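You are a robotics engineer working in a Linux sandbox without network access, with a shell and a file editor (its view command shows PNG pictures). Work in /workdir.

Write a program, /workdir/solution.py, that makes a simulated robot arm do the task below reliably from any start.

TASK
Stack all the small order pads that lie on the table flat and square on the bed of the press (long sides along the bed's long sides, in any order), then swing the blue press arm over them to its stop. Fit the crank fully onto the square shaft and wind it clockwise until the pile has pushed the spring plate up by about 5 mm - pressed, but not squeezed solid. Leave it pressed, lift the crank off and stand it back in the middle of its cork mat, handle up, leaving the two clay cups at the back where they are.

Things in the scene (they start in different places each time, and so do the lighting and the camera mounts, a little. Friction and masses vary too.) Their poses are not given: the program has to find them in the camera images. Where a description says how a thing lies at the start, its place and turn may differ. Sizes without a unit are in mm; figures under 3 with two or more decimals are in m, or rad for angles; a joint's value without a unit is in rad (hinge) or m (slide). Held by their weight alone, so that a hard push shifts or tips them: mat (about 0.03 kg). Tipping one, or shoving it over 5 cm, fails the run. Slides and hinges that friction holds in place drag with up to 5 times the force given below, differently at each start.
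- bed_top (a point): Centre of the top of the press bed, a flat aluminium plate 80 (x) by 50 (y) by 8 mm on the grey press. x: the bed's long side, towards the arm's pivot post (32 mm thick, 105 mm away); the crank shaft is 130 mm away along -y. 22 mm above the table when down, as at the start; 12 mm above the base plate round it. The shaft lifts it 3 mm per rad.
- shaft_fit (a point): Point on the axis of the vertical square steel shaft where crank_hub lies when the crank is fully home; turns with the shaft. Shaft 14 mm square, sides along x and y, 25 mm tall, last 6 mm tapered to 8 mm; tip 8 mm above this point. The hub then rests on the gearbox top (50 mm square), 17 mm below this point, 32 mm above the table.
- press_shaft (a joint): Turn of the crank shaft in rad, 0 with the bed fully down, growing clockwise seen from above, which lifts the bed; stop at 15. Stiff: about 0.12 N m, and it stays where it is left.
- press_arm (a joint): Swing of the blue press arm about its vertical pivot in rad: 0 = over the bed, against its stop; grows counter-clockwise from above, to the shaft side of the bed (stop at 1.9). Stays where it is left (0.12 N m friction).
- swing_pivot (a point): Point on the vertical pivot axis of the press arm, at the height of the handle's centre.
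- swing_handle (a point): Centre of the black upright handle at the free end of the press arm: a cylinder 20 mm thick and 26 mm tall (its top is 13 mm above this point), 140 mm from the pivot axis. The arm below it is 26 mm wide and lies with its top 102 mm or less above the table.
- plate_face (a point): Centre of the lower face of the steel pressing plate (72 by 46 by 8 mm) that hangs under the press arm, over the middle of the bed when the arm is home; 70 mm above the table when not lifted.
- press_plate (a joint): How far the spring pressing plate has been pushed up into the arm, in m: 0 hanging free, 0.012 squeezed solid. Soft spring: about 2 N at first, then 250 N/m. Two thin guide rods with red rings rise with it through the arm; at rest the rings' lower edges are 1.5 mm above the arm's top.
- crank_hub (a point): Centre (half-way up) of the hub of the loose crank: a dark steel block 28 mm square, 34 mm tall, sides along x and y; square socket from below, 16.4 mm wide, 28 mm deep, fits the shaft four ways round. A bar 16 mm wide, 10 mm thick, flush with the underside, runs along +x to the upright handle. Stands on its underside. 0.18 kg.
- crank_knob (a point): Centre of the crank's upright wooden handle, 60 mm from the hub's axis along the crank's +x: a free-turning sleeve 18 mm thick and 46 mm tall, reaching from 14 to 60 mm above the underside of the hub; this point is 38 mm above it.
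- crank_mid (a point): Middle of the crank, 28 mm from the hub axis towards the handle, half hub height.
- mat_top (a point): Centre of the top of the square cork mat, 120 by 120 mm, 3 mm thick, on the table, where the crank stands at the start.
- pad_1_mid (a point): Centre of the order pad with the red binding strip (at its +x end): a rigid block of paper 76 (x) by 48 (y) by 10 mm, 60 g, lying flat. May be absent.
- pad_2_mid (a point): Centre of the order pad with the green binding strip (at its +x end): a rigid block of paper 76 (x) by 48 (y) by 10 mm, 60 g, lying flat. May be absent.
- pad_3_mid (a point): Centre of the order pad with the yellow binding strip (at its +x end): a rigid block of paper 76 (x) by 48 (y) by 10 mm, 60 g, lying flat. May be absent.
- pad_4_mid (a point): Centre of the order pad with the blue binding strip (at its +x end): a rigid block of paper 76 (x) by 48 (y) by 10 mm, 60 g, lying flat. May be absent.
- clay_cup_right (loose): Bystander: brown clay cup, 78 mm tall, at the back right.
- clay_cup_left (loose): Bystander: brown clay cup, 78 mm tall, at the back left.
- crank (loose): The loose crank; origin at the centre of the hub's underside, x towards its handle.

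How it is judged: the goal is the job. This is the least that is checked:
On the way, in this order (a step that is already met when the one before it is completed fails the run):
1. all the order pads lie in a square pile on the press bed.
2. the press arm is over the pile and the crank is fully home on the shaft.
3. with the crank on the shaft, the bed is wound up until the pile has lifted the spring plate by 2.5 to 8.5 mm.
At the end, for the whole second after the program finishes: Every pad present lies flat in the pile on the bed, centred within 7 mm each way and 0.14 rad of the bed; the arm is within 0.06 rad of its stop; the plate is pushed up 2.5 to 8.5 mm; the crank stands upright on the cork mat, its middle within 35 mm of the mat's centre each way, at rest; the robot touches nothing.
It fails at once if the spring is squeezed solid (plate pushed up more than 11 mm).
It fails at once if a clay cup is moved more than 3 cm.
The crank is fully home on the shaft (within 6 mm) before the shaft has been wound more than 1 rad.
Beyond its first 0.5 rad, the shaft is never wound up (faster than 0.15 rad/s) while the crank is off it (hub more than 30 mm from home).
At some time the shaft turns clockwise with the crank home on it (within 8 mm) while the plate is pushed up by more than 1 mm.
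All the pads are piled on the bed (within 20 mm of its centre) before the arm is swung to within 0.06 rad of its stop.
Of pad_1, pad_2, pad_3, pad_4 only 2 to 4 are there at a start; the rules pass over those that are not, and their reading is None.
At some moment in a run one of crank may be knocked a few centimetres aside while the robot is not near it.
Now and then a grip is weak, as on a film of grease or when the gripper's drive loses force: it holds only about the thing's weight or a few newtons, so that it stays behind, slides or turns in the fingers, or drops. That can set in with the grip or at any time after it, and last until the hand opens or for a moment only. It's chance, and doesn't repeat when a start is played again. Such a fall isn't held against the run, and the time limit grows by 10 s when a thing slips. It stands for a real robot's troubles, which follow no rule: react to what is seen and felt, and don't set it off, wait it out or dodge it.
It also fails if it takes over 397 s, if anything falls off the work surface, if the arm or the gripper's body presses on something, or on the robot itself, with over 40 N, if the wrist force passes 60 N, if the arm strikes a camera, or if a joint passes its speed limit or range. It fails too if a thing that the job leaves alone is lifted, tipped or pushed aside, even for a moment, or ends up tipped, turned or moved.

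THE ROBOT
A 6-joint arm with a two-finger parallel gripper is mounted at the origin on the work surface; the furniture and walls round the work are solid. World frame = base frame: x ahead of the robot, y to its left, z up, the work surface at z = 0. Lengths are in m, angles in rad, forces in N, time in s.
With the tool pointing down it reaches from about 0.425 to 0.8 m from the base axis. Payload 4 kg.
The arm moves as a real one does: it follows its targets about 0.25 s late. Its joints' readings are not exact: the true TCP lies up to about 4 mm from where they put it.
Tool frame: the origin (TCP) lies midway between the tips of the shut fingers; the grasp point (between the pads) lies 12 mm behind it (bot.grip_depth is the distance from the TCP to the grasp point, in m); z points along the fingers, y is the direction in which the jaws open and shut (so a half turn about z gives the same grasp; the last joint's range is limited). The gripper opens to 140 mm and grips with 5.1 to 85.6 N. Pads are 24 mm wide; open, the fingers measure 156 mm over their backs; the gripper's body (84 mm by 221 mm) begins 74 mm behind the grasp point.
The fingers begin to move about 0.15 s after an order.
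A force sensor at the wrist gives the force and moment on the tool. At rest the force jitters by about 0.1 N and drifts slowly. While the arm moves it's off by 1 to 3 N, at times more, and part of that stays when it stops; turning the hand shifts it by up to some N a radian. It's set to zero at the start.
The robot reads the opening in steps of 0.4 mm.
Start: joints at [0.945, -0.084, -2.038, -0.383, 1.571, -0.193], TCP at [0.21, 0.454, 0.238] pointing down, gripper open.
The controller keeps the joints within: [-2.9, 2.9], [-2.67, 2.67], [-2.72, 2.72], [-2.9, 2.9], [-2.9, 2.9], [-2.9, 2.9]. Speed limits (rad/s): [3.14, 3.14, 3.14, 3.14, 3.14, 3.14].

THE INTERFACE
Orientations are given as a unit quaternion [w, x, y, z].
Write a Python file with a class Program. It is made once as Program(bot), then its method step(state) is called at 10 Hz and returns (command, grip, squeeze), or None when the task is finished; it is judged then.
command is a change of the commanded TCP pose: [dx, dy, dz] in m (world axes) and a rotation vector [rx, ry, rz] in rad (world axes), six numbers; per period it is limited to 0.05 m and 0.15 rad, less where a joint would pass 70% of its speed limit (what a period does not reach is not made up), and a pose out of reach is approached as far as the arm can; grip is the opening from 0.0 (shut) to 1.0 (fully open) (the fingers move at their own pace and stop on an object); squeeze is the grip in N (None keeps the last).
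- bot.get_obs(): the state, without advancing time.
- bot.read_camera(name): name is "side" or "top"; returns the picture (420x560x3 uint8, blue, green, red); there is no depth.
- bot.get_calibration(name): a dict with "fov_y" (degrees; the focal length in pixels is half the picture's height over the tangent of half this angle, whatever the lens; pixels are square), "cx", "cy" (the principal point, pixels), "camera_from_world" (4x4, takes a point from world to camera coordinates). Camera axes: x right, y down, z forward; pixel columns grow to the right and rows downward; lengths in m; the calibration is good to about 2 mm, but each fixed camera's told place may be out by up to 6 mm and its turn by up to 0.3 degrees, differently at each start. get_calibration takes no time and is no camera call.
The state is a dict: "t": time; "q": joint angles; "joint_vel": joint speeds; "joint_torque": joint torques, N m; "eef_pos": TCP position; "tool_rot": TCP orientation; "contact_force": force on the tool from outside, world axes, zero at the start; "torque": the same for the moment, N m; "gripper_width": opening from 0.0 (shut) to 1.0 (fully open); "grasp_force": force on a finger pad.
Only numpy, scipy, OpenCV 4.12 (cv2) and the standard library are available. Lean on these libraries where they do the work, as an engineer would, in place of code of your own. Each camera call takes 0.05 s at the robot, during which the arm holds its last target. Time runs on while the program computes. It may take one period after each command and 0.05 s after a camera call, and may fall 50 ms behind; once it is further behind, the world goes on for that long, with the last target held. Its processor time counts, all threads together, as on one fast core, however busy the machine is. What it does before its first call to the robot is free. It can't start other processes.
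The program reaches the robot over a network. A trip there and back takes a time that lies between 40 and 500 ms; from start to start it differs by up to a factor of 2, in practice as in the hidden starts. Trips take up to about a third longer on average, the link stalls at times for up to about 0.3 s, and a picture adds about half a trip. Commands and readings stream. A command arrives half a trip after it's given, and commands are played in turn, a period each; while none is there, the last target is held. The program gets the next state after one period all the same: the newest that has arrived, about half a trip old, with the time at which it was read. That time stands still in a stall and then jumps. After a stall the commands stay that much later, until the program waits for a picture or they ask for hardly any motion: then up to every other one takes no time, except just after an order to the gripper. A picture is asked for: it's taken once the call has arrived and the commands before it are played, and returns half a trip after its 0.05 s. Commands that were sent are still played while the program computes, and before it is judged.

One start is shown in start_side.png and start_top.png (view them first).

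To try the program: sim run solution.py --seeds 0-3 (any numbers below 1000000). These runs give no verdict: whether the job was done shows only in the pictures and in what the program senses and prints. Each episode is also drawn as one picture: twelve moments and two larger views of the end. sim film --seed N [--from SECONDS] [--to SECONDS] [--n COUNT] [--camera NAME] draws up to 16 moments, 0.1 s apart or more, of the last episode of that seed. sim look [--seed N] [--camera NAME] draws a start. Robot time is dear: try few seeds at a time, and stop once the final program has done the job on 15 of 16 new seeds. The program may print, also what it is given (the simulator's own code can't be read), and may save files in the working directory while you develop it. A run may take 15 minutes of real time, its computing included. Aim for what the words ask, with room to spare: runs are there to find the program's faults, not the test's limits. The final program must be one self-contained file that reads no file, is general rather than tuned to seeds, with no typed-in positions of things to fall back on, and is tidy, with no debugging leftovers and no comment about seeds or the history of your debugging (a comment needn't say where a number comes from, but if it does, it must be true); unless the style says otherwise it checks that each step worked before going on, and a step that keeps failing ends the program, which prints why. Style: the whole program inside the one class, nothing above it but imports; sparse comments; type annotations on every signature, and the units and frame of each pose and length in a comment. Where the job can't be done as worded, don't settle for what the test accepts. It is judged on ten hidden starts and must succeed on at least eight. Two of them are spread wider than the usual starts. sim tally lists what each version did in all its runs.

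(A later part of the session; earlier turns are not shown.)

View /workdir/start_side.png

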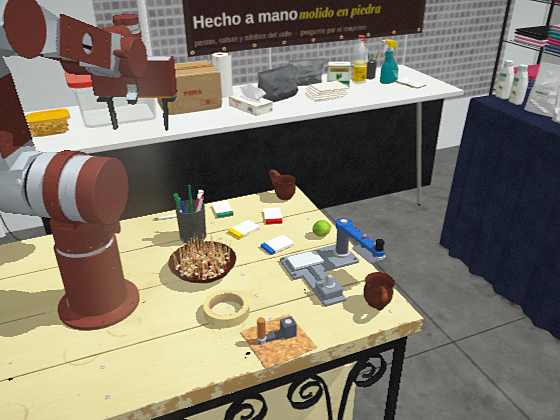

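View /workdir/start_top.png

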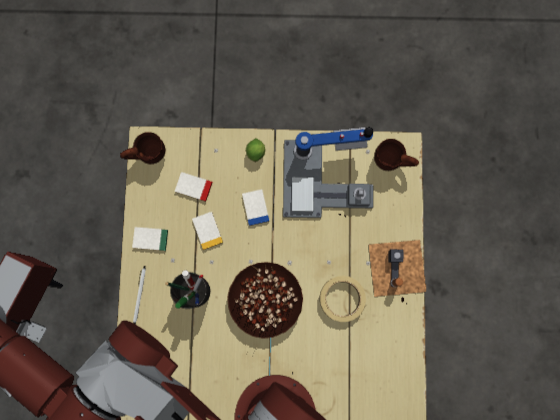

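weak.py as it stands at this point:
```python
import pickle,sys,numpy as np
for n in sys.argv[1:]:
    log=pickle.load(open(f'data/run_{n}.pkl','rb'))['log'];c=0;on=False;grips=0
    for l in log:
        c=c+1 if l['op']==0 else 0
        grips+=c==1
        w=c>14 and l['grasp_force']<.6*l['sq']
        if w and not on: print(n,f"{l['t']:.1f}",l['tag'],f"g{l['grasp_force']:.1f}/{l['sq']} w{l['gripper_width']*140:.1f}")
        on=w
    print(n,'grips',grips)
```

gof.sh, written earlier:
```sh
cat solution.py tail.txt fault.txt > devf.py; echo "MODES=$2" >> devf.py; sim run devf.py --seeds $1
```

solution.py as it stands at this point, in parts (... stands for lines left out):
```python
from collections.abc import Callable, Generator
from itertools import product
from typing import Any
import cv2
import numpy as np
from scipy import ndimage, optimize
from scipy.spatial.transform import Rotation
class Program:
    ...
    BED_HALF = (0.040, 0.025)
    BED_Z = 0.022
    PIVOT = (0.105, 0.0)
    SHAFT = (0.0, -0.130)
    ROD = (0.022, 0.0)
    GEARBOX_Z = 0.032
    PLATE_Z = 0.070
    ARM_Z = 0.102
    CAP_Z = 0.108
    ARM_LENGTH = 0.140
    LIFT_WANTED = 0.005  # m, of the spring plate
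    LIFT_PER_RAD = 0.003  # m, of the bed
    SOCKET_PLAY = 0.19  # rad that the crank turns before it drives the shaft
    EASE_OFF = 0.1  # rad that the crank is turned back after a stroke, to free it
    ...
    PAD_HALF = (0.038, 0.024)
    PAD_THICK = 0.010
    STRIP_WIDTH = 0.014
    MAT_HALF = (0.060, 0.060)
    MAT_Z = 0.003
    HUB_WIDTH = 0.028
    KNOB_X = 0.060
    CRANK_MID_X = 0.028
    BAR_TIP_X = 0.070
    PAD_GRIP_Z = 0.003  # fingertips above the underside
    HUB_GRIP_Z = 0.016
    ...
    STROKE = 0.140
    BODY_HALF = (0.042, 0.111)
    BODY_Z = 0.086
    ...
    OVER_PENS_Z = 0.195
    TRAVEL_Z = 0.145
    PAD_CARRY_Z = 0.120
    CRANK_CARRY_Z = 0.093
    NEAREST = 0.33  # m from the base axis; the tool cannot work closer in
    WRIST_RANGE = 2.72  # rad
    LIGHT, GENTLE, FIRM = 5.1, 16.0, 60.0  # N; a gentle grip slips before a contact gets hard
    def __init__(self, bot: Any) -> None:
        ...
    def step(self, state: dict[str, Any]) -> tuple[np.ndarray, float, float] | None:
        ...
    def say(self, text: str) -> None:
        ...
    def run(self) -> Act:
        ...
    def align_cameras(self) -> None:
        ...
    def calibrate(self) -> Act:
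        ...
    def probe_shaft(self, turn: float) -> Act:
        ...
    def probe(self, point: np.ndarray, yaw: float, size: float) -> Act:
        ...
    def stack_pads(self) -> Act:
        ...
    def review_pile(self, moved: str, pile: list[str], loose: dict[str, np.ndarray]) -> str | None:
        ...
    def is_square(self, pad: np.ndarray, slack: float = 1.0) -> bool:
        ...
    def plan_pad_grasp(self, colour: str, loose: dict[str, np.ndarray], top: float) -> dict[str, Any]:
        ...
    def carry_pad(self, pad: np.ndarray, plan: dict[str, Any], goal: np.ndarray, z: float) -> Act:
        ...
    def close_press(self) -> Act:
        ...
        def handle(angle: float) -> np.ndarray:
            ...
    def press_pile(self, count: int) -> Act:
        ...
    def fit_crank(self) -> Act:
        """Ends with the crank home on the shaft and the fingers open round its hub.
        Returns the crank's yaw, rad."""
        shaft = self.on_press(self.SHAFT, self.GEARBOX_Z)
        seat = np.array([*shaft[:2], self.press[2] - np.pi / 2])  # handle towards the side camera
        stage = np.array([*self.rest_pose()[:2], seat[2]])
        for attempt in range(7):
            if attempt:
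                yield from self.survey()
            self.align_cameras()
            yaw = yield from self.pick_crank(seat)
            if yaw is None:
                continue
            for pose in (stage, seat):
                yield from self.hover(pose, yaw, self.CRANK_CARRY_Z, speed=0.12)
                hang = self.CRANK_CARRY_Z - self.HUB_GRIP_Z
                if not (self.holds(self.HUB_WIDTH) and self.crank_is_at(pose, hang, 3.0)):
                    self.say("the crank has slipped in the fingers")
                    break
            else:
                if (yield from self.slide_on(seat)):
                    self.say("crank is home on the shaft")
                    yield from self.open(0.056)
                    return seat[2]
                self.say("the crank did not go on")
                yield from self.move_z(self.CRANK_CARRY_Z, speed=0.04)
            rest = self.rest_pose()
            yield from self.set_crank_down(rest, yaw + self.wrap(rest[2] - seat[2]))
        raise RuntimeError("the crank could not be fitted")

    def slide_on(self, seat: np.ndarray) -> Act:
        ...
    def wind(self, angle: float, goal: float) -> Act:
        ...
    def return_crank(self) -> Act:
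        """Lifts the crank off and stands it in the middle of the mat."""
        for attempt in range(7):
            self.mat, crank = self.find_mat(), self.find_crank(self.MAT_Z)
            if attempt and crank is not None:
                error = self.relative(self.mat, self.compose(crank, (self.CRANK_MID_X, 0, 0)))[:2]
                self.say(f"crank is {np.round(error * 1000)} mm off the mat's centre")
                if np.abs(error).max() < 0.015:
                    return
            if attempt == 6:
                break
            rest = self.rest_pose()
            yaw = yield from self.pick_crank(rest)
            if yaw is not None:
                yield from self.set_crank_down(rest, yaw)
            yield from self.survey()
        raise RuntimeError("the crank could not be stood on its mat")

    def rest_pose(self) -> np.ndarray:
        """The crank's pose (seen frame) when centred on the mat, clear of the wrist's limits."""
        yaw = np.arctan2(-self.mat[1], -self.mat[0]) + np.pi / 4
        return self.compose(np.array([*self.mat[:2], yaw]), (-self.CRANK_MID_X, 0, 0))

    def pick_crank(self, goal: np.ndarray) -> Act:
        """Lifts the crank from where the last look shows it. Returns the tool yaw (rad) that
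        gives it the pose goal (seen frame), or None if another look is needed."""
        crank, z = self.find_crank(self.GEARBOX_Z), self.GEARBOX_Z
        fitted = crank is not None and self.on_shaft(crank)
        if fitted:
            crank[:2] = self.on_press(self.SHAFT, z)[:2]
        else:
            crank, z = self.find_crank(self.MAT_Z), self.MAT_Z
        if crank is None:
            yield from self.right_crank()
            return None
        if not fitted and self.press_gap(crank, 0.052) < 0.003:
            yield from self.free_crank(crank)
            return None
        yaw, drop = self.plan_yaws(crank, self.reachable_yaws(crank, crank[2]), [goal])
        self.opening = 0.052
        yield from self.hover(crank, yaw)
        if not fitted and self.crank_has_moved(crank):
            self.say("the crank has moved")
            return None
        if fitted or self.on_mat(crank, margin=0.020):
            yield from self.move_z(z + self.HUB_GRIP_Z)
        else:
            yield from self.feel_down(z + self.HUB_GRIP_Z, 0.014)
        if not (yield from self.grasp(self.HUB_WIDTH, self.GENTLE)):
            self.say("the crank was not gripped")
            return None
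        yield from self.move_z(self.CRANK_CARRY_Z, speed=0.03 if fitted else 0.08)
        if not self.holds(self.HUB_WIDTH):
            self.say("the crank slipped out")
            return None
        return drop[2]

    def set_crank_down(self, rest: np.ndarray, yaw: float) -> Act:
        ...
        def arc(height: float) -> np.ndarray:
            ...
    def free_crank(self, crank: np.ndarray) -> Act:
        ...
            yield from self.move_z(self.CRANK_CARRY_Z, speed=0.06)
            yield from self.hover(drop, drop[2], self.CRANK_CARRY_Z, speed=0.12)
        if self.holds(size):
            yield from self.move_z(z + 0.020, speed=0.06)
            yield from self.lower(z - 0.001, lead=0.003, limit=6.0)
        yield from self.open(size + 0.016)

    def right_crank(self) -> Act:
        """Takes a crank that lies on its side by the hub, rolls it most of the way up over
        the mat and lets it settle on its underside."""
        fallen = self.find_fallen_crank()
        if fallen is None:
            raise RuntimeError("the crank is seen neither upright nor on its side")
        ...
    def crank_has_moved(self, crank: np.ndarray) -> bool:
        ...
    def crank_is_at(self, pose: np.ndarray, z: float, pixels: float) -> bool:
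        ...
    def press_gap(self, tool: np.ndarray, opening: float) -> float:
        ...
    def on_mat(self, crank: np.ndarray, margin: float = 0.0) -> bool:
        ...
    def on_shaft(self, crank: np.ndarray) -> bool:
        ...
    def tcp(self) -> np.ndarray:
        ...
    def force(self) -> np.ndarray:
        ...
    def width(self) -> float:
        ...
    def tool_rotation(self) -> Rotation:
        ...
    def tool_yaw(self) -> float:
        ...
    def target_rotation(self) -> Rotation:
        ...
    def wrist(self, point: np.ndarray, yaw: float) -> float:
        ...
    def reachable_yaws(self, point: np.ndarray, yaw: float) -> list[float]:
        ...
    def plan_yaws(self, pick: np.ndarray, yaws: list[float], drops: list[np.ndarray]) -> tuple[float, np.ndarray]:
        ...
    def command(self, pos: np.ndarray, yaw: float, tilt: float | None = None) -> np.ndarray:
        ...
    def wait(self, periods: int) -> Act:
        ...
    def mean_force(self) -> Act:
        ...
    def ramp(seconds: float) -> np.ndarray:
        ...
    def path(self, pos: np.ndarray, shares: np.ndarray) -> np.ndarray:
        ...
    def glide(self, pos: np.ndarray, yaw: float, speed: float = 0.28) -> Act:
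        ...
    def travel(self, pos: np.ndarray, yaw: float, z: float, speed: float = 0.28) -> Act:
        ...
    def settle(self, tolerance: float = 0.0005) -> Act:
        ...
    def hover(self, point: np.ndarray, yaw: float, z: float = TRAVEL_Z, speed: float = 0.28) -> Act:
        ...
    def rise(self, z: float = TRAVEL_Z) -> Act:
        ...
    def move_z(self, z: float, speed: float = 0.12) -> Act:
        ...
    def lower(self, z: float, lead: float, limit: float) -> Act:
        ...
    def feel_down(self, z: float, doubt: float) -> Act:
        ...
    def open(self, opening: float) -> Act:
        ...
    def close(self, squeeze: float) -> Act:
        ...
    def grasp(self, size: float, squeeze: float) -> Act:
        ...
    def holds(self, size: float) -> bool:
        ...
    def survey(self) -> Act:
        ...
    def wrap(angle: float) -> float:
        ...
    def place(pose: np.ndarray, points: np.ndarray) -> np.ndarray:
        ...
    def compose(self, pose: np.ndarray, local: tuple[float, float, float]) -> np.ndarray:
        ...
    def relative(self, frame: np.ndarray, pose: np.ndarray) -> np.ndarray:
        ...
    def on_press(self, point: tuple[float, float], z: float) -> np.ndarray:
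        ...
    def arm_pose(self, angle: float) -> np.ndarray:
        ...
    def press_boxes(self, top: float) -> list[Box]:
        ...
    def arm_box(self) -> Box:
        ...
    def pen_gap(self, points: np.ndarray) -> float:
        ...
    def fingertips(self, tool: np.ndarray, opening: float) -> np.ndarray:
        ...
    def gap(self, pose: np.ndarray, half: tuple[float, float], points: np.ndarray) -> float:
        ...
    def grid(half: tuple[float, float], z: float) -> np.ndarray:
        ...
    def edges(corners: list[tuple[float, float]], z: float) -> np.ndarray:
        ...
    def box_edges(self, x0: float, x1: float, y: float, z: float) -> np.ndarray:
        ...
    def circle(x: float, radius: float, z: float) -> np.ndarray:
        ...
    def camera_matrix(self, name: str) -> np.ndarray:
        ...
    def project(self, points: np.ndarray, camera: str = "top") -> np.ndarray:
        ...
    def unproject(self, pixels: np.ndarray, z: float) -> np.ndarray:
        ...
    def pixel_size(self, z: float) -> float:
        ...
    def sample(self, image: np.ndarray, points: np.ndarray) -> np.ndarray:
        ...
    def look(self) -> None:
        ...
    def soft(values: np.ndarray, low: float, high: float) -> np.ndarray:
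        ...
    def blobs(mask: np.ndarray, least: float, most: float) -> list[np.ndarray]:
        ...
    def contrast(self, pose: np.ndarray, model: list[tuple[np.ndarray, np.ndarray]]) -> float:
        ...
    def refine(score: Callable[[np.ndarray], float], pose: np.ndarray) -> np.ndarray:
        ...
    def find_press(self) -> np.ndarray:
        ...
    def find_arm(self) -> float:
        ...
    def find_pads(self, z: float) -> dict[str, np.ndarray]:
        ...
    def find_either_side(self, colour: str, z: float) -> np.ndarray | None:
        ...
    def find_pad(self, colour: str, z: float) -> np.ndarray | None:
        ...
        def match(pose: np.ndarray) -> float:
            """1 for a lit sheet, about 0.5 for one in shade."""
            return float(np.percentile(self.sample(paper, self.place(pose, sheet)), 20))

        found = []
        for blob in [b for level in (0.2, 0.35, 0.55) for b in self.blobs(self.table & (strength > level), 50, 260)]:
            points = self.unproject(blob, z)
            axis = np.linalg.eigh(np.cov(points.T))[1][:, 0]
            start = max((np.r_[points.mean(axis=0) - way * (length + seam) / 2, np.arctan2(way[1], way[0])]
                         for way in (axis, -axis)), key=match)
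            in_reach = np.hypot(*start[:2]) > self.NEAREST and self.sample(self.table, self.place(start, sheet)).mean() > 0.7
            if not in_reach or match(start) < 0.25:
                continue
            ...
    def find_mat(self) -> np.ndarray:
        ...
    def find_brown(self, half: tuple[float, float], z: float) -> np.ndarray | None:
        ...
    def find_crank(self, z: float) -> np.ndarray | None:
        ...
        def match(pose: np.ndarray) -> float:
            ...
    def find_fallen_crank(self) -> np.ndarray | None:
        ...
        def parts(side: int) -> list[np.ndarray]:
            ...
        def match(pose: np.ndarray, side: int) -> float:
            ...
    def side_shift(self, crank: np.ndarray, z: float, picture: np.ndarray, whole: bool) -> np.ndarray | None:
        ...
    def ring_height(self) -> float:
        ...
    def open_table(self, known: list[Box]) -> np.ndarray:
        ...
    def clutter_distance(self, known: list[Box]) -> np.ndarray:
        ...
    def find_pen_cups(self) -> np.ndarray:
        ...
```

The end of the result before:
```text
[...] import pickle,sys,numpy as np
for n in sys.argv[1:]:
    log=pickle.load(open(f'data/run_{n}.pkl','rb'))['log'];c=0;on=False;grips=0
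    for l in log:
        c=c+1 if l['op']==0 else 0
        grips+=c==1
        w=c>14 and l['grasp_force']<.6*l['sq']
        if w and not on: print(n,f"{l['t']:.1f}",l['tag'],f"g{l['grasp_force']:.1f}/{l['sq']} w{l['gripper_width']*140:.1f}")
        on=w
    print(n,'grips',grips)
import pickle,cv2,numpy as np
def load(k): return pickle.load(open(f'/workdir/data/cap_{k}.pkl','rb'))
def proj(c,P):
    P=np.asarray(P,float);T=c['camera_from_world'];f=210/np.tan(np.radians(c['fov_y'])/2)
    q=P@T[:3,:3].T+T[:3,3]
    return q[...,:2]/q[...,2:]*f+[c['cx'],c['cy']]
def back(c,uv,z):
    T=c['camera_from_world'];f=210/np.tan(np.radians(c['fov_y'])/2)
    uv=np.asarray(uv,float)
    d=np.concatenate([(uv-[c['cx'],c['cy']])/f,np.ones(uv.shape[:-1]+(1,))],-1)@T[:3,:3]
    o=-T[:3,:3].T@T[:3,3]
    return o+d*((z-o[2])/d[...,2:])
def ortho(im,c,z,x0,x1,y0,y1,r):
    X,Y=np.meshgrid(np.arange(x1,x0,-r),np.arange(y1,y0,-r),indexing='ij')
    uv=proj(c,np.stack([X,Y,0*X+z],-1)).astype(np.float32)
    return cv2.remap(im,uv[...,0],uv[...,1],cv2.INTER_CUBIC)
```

```bash
cd /workdir && cat tail.txt; cat show.py; python weak.py 0133; python show.py 0133 96 110 4; python -c "
import pickle
d=pickle.load(open('data/run_0133.pkl','rb'));print(d.keys());print([(p[0],p[1]) for p in d['pics']] if isinstance(d['pics'][0],(tuple,list)) else d['pics'][0].keys())"; cat off.py
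```

```text


import pickle, sys
_Base = Program
class Program(_Base):
    def __init__(s, bot):
        s._log=[];s._pics=[];s._said=[]
        class B:
            grip_depth=bot.grip_depth
            def get_calibration(_,n): return bot.get_calibration(n)
            def read_camera(_,n):
                im=bot.read_camera(n);s._pics.append((s.state['t'],n,im,s.pos.copy(),s.yaw));return im
        s._name='%04d'%(int(abs(bot.get_calibration('top')['camera_from_world'][0,3])*1e7)%10000)
        print('log',s._name)
        super().__init__(B())
    def step(s, st):
        try:
            r=super().step(st)
        except Exception:
            import traceback;print(traceback.format_exc());r=None
        g=s.job;tag=[]
        while g is not None and getattr(g,'gi_frame',None): tag.append(g.gi_code.co_name);g=g.gi_yieldfrom
        s._log.append(dict(st,p=s.pos.copy(),yaw=s.yaw,tag='/'.join(tag[1:]),op=s.opening,sq=s.squeeze))
        if r is None:
            pickle.dump(dict(log=s._log,pics=s._pics,ctop=s.bot.get_calibration('top'),cside=s.bot.get_calibration('side'),offset=s.offset,press=getattr(s,'press',None)),open(f'/workdir/data/run_{s._name}.pkl','wb'))
        return r
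import pickle,sys,numpy as np
np.set_printoptions(precision=1,suppress=True,linewidth=220)
d=pickle.load(open(f'data/run_{sys.argv[1]}.pkl','rb'));log=d['log']
t0,t1=(float(sys.argv[2]),float(sys.argv[3])) if len(sys.argv)>2 else (0,999)
ev=int(sys.argv[4]) if len(sys.argv)>4 else 0
pk=0
for i,l in enumerate(log):
    pk=max(pk,np.linalg.norm(l['contact_force']))
    last=i+1==len(log) or log[i+1]['tag']!=l['tag']
    if (last or (ev and i%ev==0)):
        if t0<=l['t']<=t1: print(f"{l['t']:.1f}",l['tag'],(l['p']-d['offset'])*1e3,f"{l['yaw']:.2f}",(l['eef_pos']-l['p'])*1e3,'F',l['contact_force'],f"pk{pk:.0f} Tz{l['torque'][2]:.2f} w{l['gripper_width']*140:.1f} g{l['grasp_force']:.0f}")
        pk=0
0133 116.0 press_pile/fit_crank/set_crank_down/hover/hover/travel/glide g0.0/16.0 w0.4
0133 grips 14
96.1 press_pile/fit_crank/pick_crank/hover/hover/travel/glide [ 433.3 -188.5  145. ] 0.76 [27.8 43.6 -0.4] F [ 1.  -0.7  0. ] pk1 Tz0.03 w52.0 g0
96.5 press_pile/fit_crank/pick_crank/hover/hover/travel/glide [ 410.5 -217.8  145. ] 0.21 [38.8 53.4 -0.2] F [ 0.  -0.6  0.3] pk2 Tz0.02 w52.0 g0
96.9 press_pile/fit_crank/pick_crank/hover/hover/travel/glide [ 386.3 -244.1  145. ] -0.34 [46.2 54.9 -0.3] F [ 0.2  0.6 -0.7] pk1 Tz-0.00 w52.0 g0
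97.3 press_pile/fit_crank/pick_crank/hover/hover/travel/glide [ 365.2 -264.1  145. ] -0.79 [42.6 43.4 -0.2] F [ 0.4  2.6 -0.9] pk3 Tz-0.00 w52.0 g0
97.7 press_pile/fit_crank/pick_crank/hover/hover/travel/glide [ 352.3 -275.   145. ] -1.05 [31.  27.7  0.1] F [-0.7  1.9 -0.4] pk3 Tz-0.03 w52.0 g0
97.9 press_pile/fit_crank/pick_crank/hover/hover/travel/glide [ 350.4 -276.5  145. ] -1.09 [23.3 20.1  0.2] F [-0.4  3.1 -0.1] pk3 Tz-0.02 w52.0 g0
98.1 press_pile/fit_crank/pick_crank/hover/hover/settle [ 350.4 -276.5  145. ] -1.09 [13.2 11.   0.2] F [-0.2  2.7 -0.2] pk3 Tz-0.01 w52.0 g0
98.5 press_pile/fit_crank/pick_crank/hover/hover/settle [ 350.4 -276.5  145. ] -1.09 [2.  1.5 0.2] F [ 0.8  3.4 -0.6] pk4 Tz-0.01 w52.0 g0
98.6 press_pile/fit_crank/pick_crank/hover/hover/settle [ 350.4 -276.5  145. ] -1.09 [0.9 0.7 0.1] F [ 0.7  3.1 -0.4] pk3 Tz-0.00 w52.0 g0
99.6 press_pile/fit_crank/pick_crank/move_z/glide [ 350.4 -276.5  122. ] -1.09 [-0. -0. 23.] F [ 0.8  3.3 -0.2] pk4 Tz-0.01 w52.0 g0
100.0 press_pile/fit_crank/pick_crank/move_z/glide [ 350.4 -276.5   56.9] -1.09 [ 0.3 -0.3 87.3] F [1.  3.3 0.3] pk3 Tz0.01 w52.0 g0
100.4 press_pile/fit_crank/pick_crank/move_z/glide [ 350.4 -276.5   19. ] -1.09 [ 0.8 -1.  93.9] F [0.4 2.7 0.8] pk4 Tz0.02 w52.0 g0
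100.8 press_pile/fit_crank/pick_crank/move_z/settle [ 350.4 -276.5   19. ] -1.09 [ 0.9 -1.2 28.6] F [ 0.8  1.5 -0.6] pk4 Tz-0.01 w52.0 g0
101.2 press_pile/fit_crank/pick_crank/move_z/settle [ 350.4 -276.5   19. ] -1.09 [ 0.4 -0.6  1.8] F [ 0.7  3.3 -0.3] pk4 Tz0.00 w52.0 g0
101.6 press_pile/fit_crank/pick_crank/move_z/settle [ 350.4 -276.5   19. ] -1.09 [ 0.1 -0.3  0.4] F [ 0.7  3.2 -0.1] pk3 Tz-0.02 w52.0 g0
102.0 press_pile/fit_crank/pick_crank/grasp/grasp/close [ 350.4 -276.5   19. ] -1.09 [-0.  -0.1  0. ] F [ 0.6  3.2 -0.2] pk3 Tz0.01 w52.0 g0
102.3 press_pile/fit_crank/pick_crank/grasp/grasp/close [ 350.4 -276.5   19. ] -1.09 [-0.  -0.1  0. ] F [ 0.5  3.2 -0.1] pk3 Tz-0.00 w48.3 g0
102.4 press_pile/fit_crank/pick_crank/grasp/grasp/close/wait [ 350.4 -276.5   19. ] -1.09 [ 0.1 -0.   0. ] F [ 0.6  3.1 -1.1] pk3 Tz0.05 w27.9 g16
102.5 press_pile/fit_crank/pick_crank/grasp/grasp/close/wait [ 350.4 -276.5   19. ] -1.09 [-0.1 -0.1  0. ] F [ 0.8  3.1 -0.4] pk3 Tz-0.01 w27.9 g16
102.8 press_pile/fit_crank/pick_crank/move_z/glide [ 350.4 -276.5   35. ] -1.09 [ -0.1  -0.1 -16. ] F [ 0.6  3.2 -0.1] pk3 Tz-0.00 w27.9 g16
103.2 press_pile/fit_crank/pick_crank/move_z/glide [ 350.4 -276.5   77. ] -1.09 [ -0.2   0.1 -58. ] F [ 0.9  2.9 -1.1] pk3 Tz-0.01 w27.9 g16
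103.5 press_pile/fit_crank/pick_crank/move_z/glide [ 350.4 -276.5   93. ] -1.09 [ -0.2   0.2 -61.2] F [ 1.   2.8 -2.9] pk4 Tz-0.00 w27.9 g16
103.5 press_pile/fit_crank/pick_crank/move_z/settle [ 350.4 -276.5   93. ] -1.09 [ -0.2   0.1 -54.3] F [ 0.2  2.9 -2.4] pk4 Tz-0.01 w27.9 g16
104.0 press_pile/fit_crank/pick_crank/move_z/settle [ 350.4 -276.5   93. ] -1.09 [ -0.5   0.6 -13.7] F [ 0.3  3.4 -1.7] pk5 Tz-0.01 w27.9 g16
104.4 press_pile/fit_crank/pick_crank/move_z/settle [ 350.4 -276.5   93. ] -1.09 [-0.3  0.5 -1.1] F [ 0.7  3.4 -1.9] pk4 Tz-0.01 w27.9 g16
104.6 press_pile/fit_crank/pick_crank/move_z/settle [ 350.4 -276.5   93. ] -1.09 [-0.2  0.3 -0.5] F [ 0.6  3.4 -2. ] pk4 Tz-0.00 w27.9 g16
104.8 press_pile/fit_crank/hover/hover/travel/glide [ 350.6 -276.5   93. ] -1.05 [-0.3  0.1 -0.2] F [ 0.6  3.4 -2.1] pk4 Tz0.00 w27.9 g16
105.2 press_pile/fit_crank/hover/hover/travel/glide [ 352.1 -276.    93. ] -0.79 [-1.6 -0.5 -0. ] F [ 0.6  3.4 -2.1] pk4 Tz-0.01 w27.9 g16
105.6 press_pile/fit_crank/hover/hover/travel/glide [ 354.5 -275.2   93. ] -0.34 [-3.8 -1.5  0.3] F [ 0.   3.1 -1.8] pk4 Tz-0.01 w27.9 g16
106.0 press_pile/fit_crank/hover/hover/travel/glide [ 357.5 -274.2   93. ] 0.21 [-5.1 -2.2  0.7] F [-0.4  2.1 -2.1] pk4 Tz-0.02 w27.9 g16
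106.4 press_pile/fit_crank/hover/hover/travel/glide [ 360.6 -273.2   93. ] 0.76 [-5.6 -2.4  0.7] F [-0.1  1.8 -1.4] pk4 Tz-0.02 w27.9 g16
106.8 press_pile/fit_crank/hover/hover/travel/glide [ 363.2 -272.3   93. ] 1.24 [-5.2 -2.3  0.6] F [-0.4  0.6 -1.7] pk3 Tz-0.02 w27.9 g16
107.2 press_pile/fit_crank/hover/hover/travel/glide [ 365.  -271.7   93. ] 1.56 [-4.  -1.9  0.6] F [-0.6  0.3 -1.6] pk3 Tz0.01 w27.9 g16
107.5 press_pile/fit_crank/hover/hover/travel/glide [ 365.4 -271.5   93. ] 1.64 [-2.5 -1.3  0.6] F [ 0.7 -1.2 -2.4] pk3 Tz0.01 w27.9 g16
107.6 press_pile/fit_crank/hover/hover/settle [ 365.4 -271.5   93. ] 1.64 [-2.  -1.1  0.6] F [ 0.2 -0.3 -2. ] pk2 Tz0.01 w27.9 g16
108.0 press_pile/fit_crank/hover/hover/settle [ 365.4 -271.5   93. ] 1.64 [-0.4 -0.6  0.5] F [ 0.6 -0.4 -2.3] pk3 Tz0.02 w27.9 g16
108.1 press_pile/fit_crank/hover/hover/settle [ 365.4 -271.5   93. ] 1.64 [-0.3 -0.5  0.5] F [ 1.  -0.6 -1.7] pk2 Tz0.02 w27.9 g16
109.0 press_pile/fit_crank/set_crank_down/hover/hover/travel/glide [ 376.2 -253.6   93. ] 1.64 [-10.8 -17.9  -0. ] F [ 0.9 -1.  -1.7] pk2 Tz0.01 w27.9 g16
109.4 press_pile/fit_crank/set_crank_down/hover/hover/travel/glide [ 403.2 -197.6   93. ] 1.64 [-37.3 -73.2  -0. ] F [ 0.8 -0.8 -1.7] pk2 Tz0.01 w27.9 g16
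109.8 press_pile/fit_crank/set_crank_down/hover/hover/travel/glide [ 418.3 -153.2   93. ] 1.64 [-36.6 -90.5  -0.2] F [ 1.1 -0.6 -1.6] pk3 Tz0.01 w27.9 g16
109.9 press_pile/fit_crank/set_crank_down/hover/hover/travel/glide [ 419.  -150.7   93. ] 1.64 [-30.8 -80.4  -0.1] F [ 0.5 -1.1 -1.5] pk2 Tz0.02 w27.9 g16
dict_keys(['log', 'pics', 'ctop', 'cside', 'offset', 'press'])
[(0.0, 'top'), (0.0, 'side'), (48.5, 'top'), (48.5, 'side'), (69.35, 'top'), (69.35, 'side'), (85.0167, 'top'), (85.0167, 'side'), (98.725, 'side'), (108.1833, 'side'), (124.075, 'top'), (124.075, 'side'), (163.875, 'top'), (163.875, 'side'), (169.6333, 'side'), (177.9833, 'side'), (180.8667, 'side'), (195.3583, 'side'), (237.2917, 'top'), (237.2917, 'side'), (266.7, 'top'), (266.7, 'side')]
from util import *
import time,sys,importlib
from solution import Program
np.set_printoptions(precision=3,suppress=True,linewidth=200)
class Bot:
    def __init__(s,d): s.d=d
    def get_calibration(s,n): return s.d['c'+n]
    def read_camera(s,n): return s.d[n][0]
def mk(d):
    p=Program(Bot(d));p.state={'t':0};p.wrist_bias=-.194;p.look();return p
def poly(p,im,pose,half,z,col,S=3):
    c=np.array([[-1,-1],[1,-1],[1,1],[-1,1]])*half
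    uv=p.project(p.place(pose,np.c_[c,np.full(4,z)]))
    cv2.polylines(im,[np.round(((uv+.5)*S-.5)*16).astype(np.int32)],True,col,1,cv2.LINE_AA,4)
if __name__=='__main__':
  P=np.load('data/poses.npy');ims=[]
  for k in range(12):
    d=load(k);t=time.time();p=mk(d);p.press=p.find_press();p.mat=p.find_mat();a=p.find_arm();pads=p.find_pads(.01);cr=p.find_crank(.003);t=time.time()-t
    t2=time.time();plans={c:p.plan_pad_grasp(c,pads,.022) for c in pads};t2=time.time()-t2
    print(k,f'{t:.2f} {t2:.2f}',(p.press-P[k])*1e3,f'arm {a:.2f}',list(pads),cr,p.side_shift(cr,.003,d['side'][0],True) if cr is not None else None,[(round(v['cost']*1e3),np.round(v['grip'],2).tolist(),v['room']) for v in plans.values()])
    im=cv2.resize(d['top'][0],None,fx=3,fy=3,interpolation=cv2.INTER_CUBIC)
    poly(p,im,p.press,p.BED_HALF,.022,(0,0,255));poly(p,im,p.mat,(.06,.06),.003,(0,0,255))
    poly(p,im,p.compose(p.arm_pose(a),(.07,0,0)),(.07,.013),.1,(0,255,255))
    for c,q in pads.items():
        poly(p,im,q,p.PAD_HALF,.01,(255,0,255));v=plans[c];tool=p.compose(q,v['grip'])
        poly(p,im,tool,p.BODY_HALF,.1,(255,128,0))
        for s in(-1,1): poly(p,im,p.compose(tool,(0,s*(v['size']/2+v['room']+.004),0)),(.012,.004),0,(0,0,0))
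    if cr is not None: poly(p,im,cr,(.014,.014),.037,(0,255,0));poly(p,im,p.compose(cr,(.06,0,0)),(.009,.009),.063,(0,255,0))
    cl,tall=p.obstacle_distances([]);tl=cv2.resize(tall,None,fx=3,fy=3);im[(tl>.024)&(tl<.026)]=(0,0,255)
    ims.append(cv2.resize(im[330:1080,300:1350],None,fx=.6,fy=.6,interpolation=cv2.INTER_AREA))
  cv2.imwrite('pics/a.png',np.vstack([np.hstack(ims[i:i+3]) for i in range(0,12,3)]))
```

```bash
cd /workdir && cat > t1.py <<'E'
from off import *
d=pickle.load(open('data/run_0133.pkl','rb'));P=d['pics']
def at(i): return mk(dict(ctop=d['ctop'],cside=d['cside'],top=[P[i][2]],side=[P[i+1][2]]))
p=at(0);p.press=d['press'];p.mat=p.find_mat();p.align_cameras();print('bias0',p.side_bias)
q=at(6);q.press=p.press;q.mat=p.mat;q.align_cameras();print('bias1',q.side_bias, q.find_crank(.003), d['offset'])
print('hover',q.side_shift(q.find_crank(.003),.003,P[8][2],True))
seat=np.array([*q.on_press(q.SHAFT,0)[:2],q.press[2]-np.pi/2]);stage=np.array([*q.rest_pose()[:2],seat[2]])
ims=[]
for i,pose,z in((7,q.find_crank(.003),.003),(9,stage,.077),(15,stage,.077),(16,seat,.077),(17,seat,.032)):
    print(P[i][0],q.side_shift(pose,z,P[i][2],False),q.side_shift(pose,z,P[i][2],True))
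    c=q.project(q.place(pose,np.array([.03,0,z+.03])),'side');S=6
    im=cv2.resize(cv2.getRectSubPix(P[i][2],(70,80),tuple(c)),None,fx=S,fy=S,interpolation=cv2.INTER_CUBIC)
    pts=q.project(q.place(pose,np.vstack([q.circle(.06,.009,z+h) for h in(.014,.06)])),'side')+q.side_bias
    cv2.polylines(im,[cv2.convexHull(np.round((pts-c+[35,40])*S).astype(np.int32))],True,(0,255,0))
    ims.append(im)
cv2.imwrite('pics/a.png',np.hstack(ims))
E
python t1.py
```

View /workdir/pics/a.png

```text
bias0 [2.   1.25]
bias1 [1.5  1.25] [ 0.35  -0.277  2.055] [-0.001  0.002 -0.002]
hover [1.25 1.25]
85.0167 [1.5 0.5] [1.5  1.25]
108.1833 [2.75 4.75] [2.75 4.5 ]
177.9833 [1.75 0.5 ] [1.5  0.75]
180.8667 [1.25 1.25] [1.25 0.75]
195.3583 [1.5 0.5] [1.5  1.25]
```

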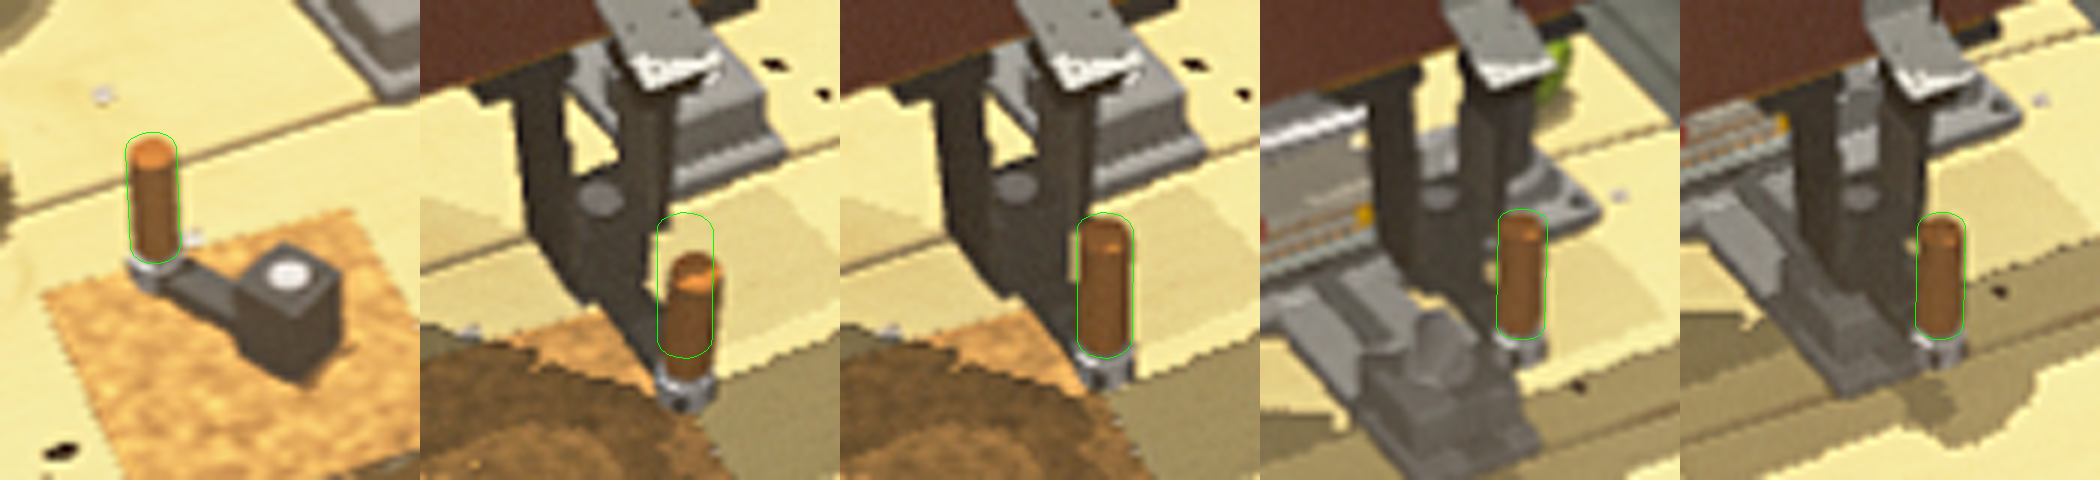

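```bash
cd /workdir && python - <<'E'
s=open('solution.py').read()
def rep(a,b):
    global s
    assert s.count(a)==1,a
    s=s.replace(a,b)
rep("""            in_reach = np.hypot(*start[:2]) > self.NEAREST and self.sample(self.table, self.place(start, sheet)).mean() > 0.7
            if not in_reach or match(start) < 0.25:
""","""            on_table = self.sample(self.table, self.place(start, sheet)).mean() > 0.7
            if not on_table or np.hypot(*start[:2]) < self.NEAREST or match(start) < 0.25:
""")
rep("yield from self.pick_crank(seat)","yield from self.pick_crank(seat, attempt)")
rep("yield from self.pick_crank(rest)","yield from self.pick_crank(rest, attempt)")
rep('''    def pick_crank(self, goal: np.ndarray) -> Act:
        """Lifts the crank from where the last look shows it. Returns the tool yaw (rad) that
        gives it the pose goal (seen frame), or None if another look is needed."""''',
'''    def pick_crank(self, goal: np.ndarray, attempt: int) -> Act:
        """Lifts the crank from where the last look shows it, more firmly on later attempts. Returns
        the tool yaw (rad) that gives it the pose goal (seen frame), or None if another look is needed."""''')
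rep("""self.grasp(self.HUB_WIDTH, self.GENTLE)):
            self.say("the crank was not""","""self.grasp(self.HUB_WIDTH, self.GENTLE + 4 * min(attempt, 3))):
            self.say("the crank was not""")
open('solution.py','w').write(s)
E
awk 'length>120' solution.py; python -m pyflakes solution.py
cat > t2.py <<'E'
from off import *
import glob
for f in sorted(glob.glob('data/run_*.pkl')):
    d=pickle.load(open(f,'rb'));P=d['pics']
    if 'ctop' not in d or d.get('press') is None: continue
    tags=[(l['t'],l['tag']) for l in d['log'] if 'right_crank' in l['tag']]
    if not tags: continue
    i=max(i for i,p in enumerate(P) if p[1]=='top' and p[0]<=tags[0][0])
    p=mk(dict(ctop=d['ctop'],cside=d['cside'],top=[P[i][2]],side=[P[i+1][2]]));p.press=d['press'];p.mat=p.find_mat()
    print(f,P[i][0],p.find_crank(.003),p.find_fallen_crank())
E
python t2.py; ls data | head -60; cat gof.sh
```

```text
data/run_9587.pkl 113.5583 None [ 0.393 -0.192  0.3  ]
cap_0.pkl
cap_1.pkl
cap_10.pkl
cap_11.pkl
cap_2.pkl
cap_3.pkl
cap_4.pkl
cap_5.pkl
cap_6.pkl
cap_7.pkl
cap_8.pkl
cap_9.pkl
exp1.pkl
poses.npy
run_0040.pkl
run_0133.pkl
run_0291.pkl
run_1868.pkl
run_3793.pkl
run_3838.pkl
run_4827.pkl
run_5265.pkl
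run_6235.pkl
run_6836.pkl
run_6935.pkl
run_7247.pkl
run_7342.pkl
run_7699.pkl
run_7953.pkl
run_9587.pkl
run_9661.pkl
cat solution.py tail.txt fault.txt > devf.py; echo "MODES=$2" >> devf.py; sim run devf.py --seeds $1
```

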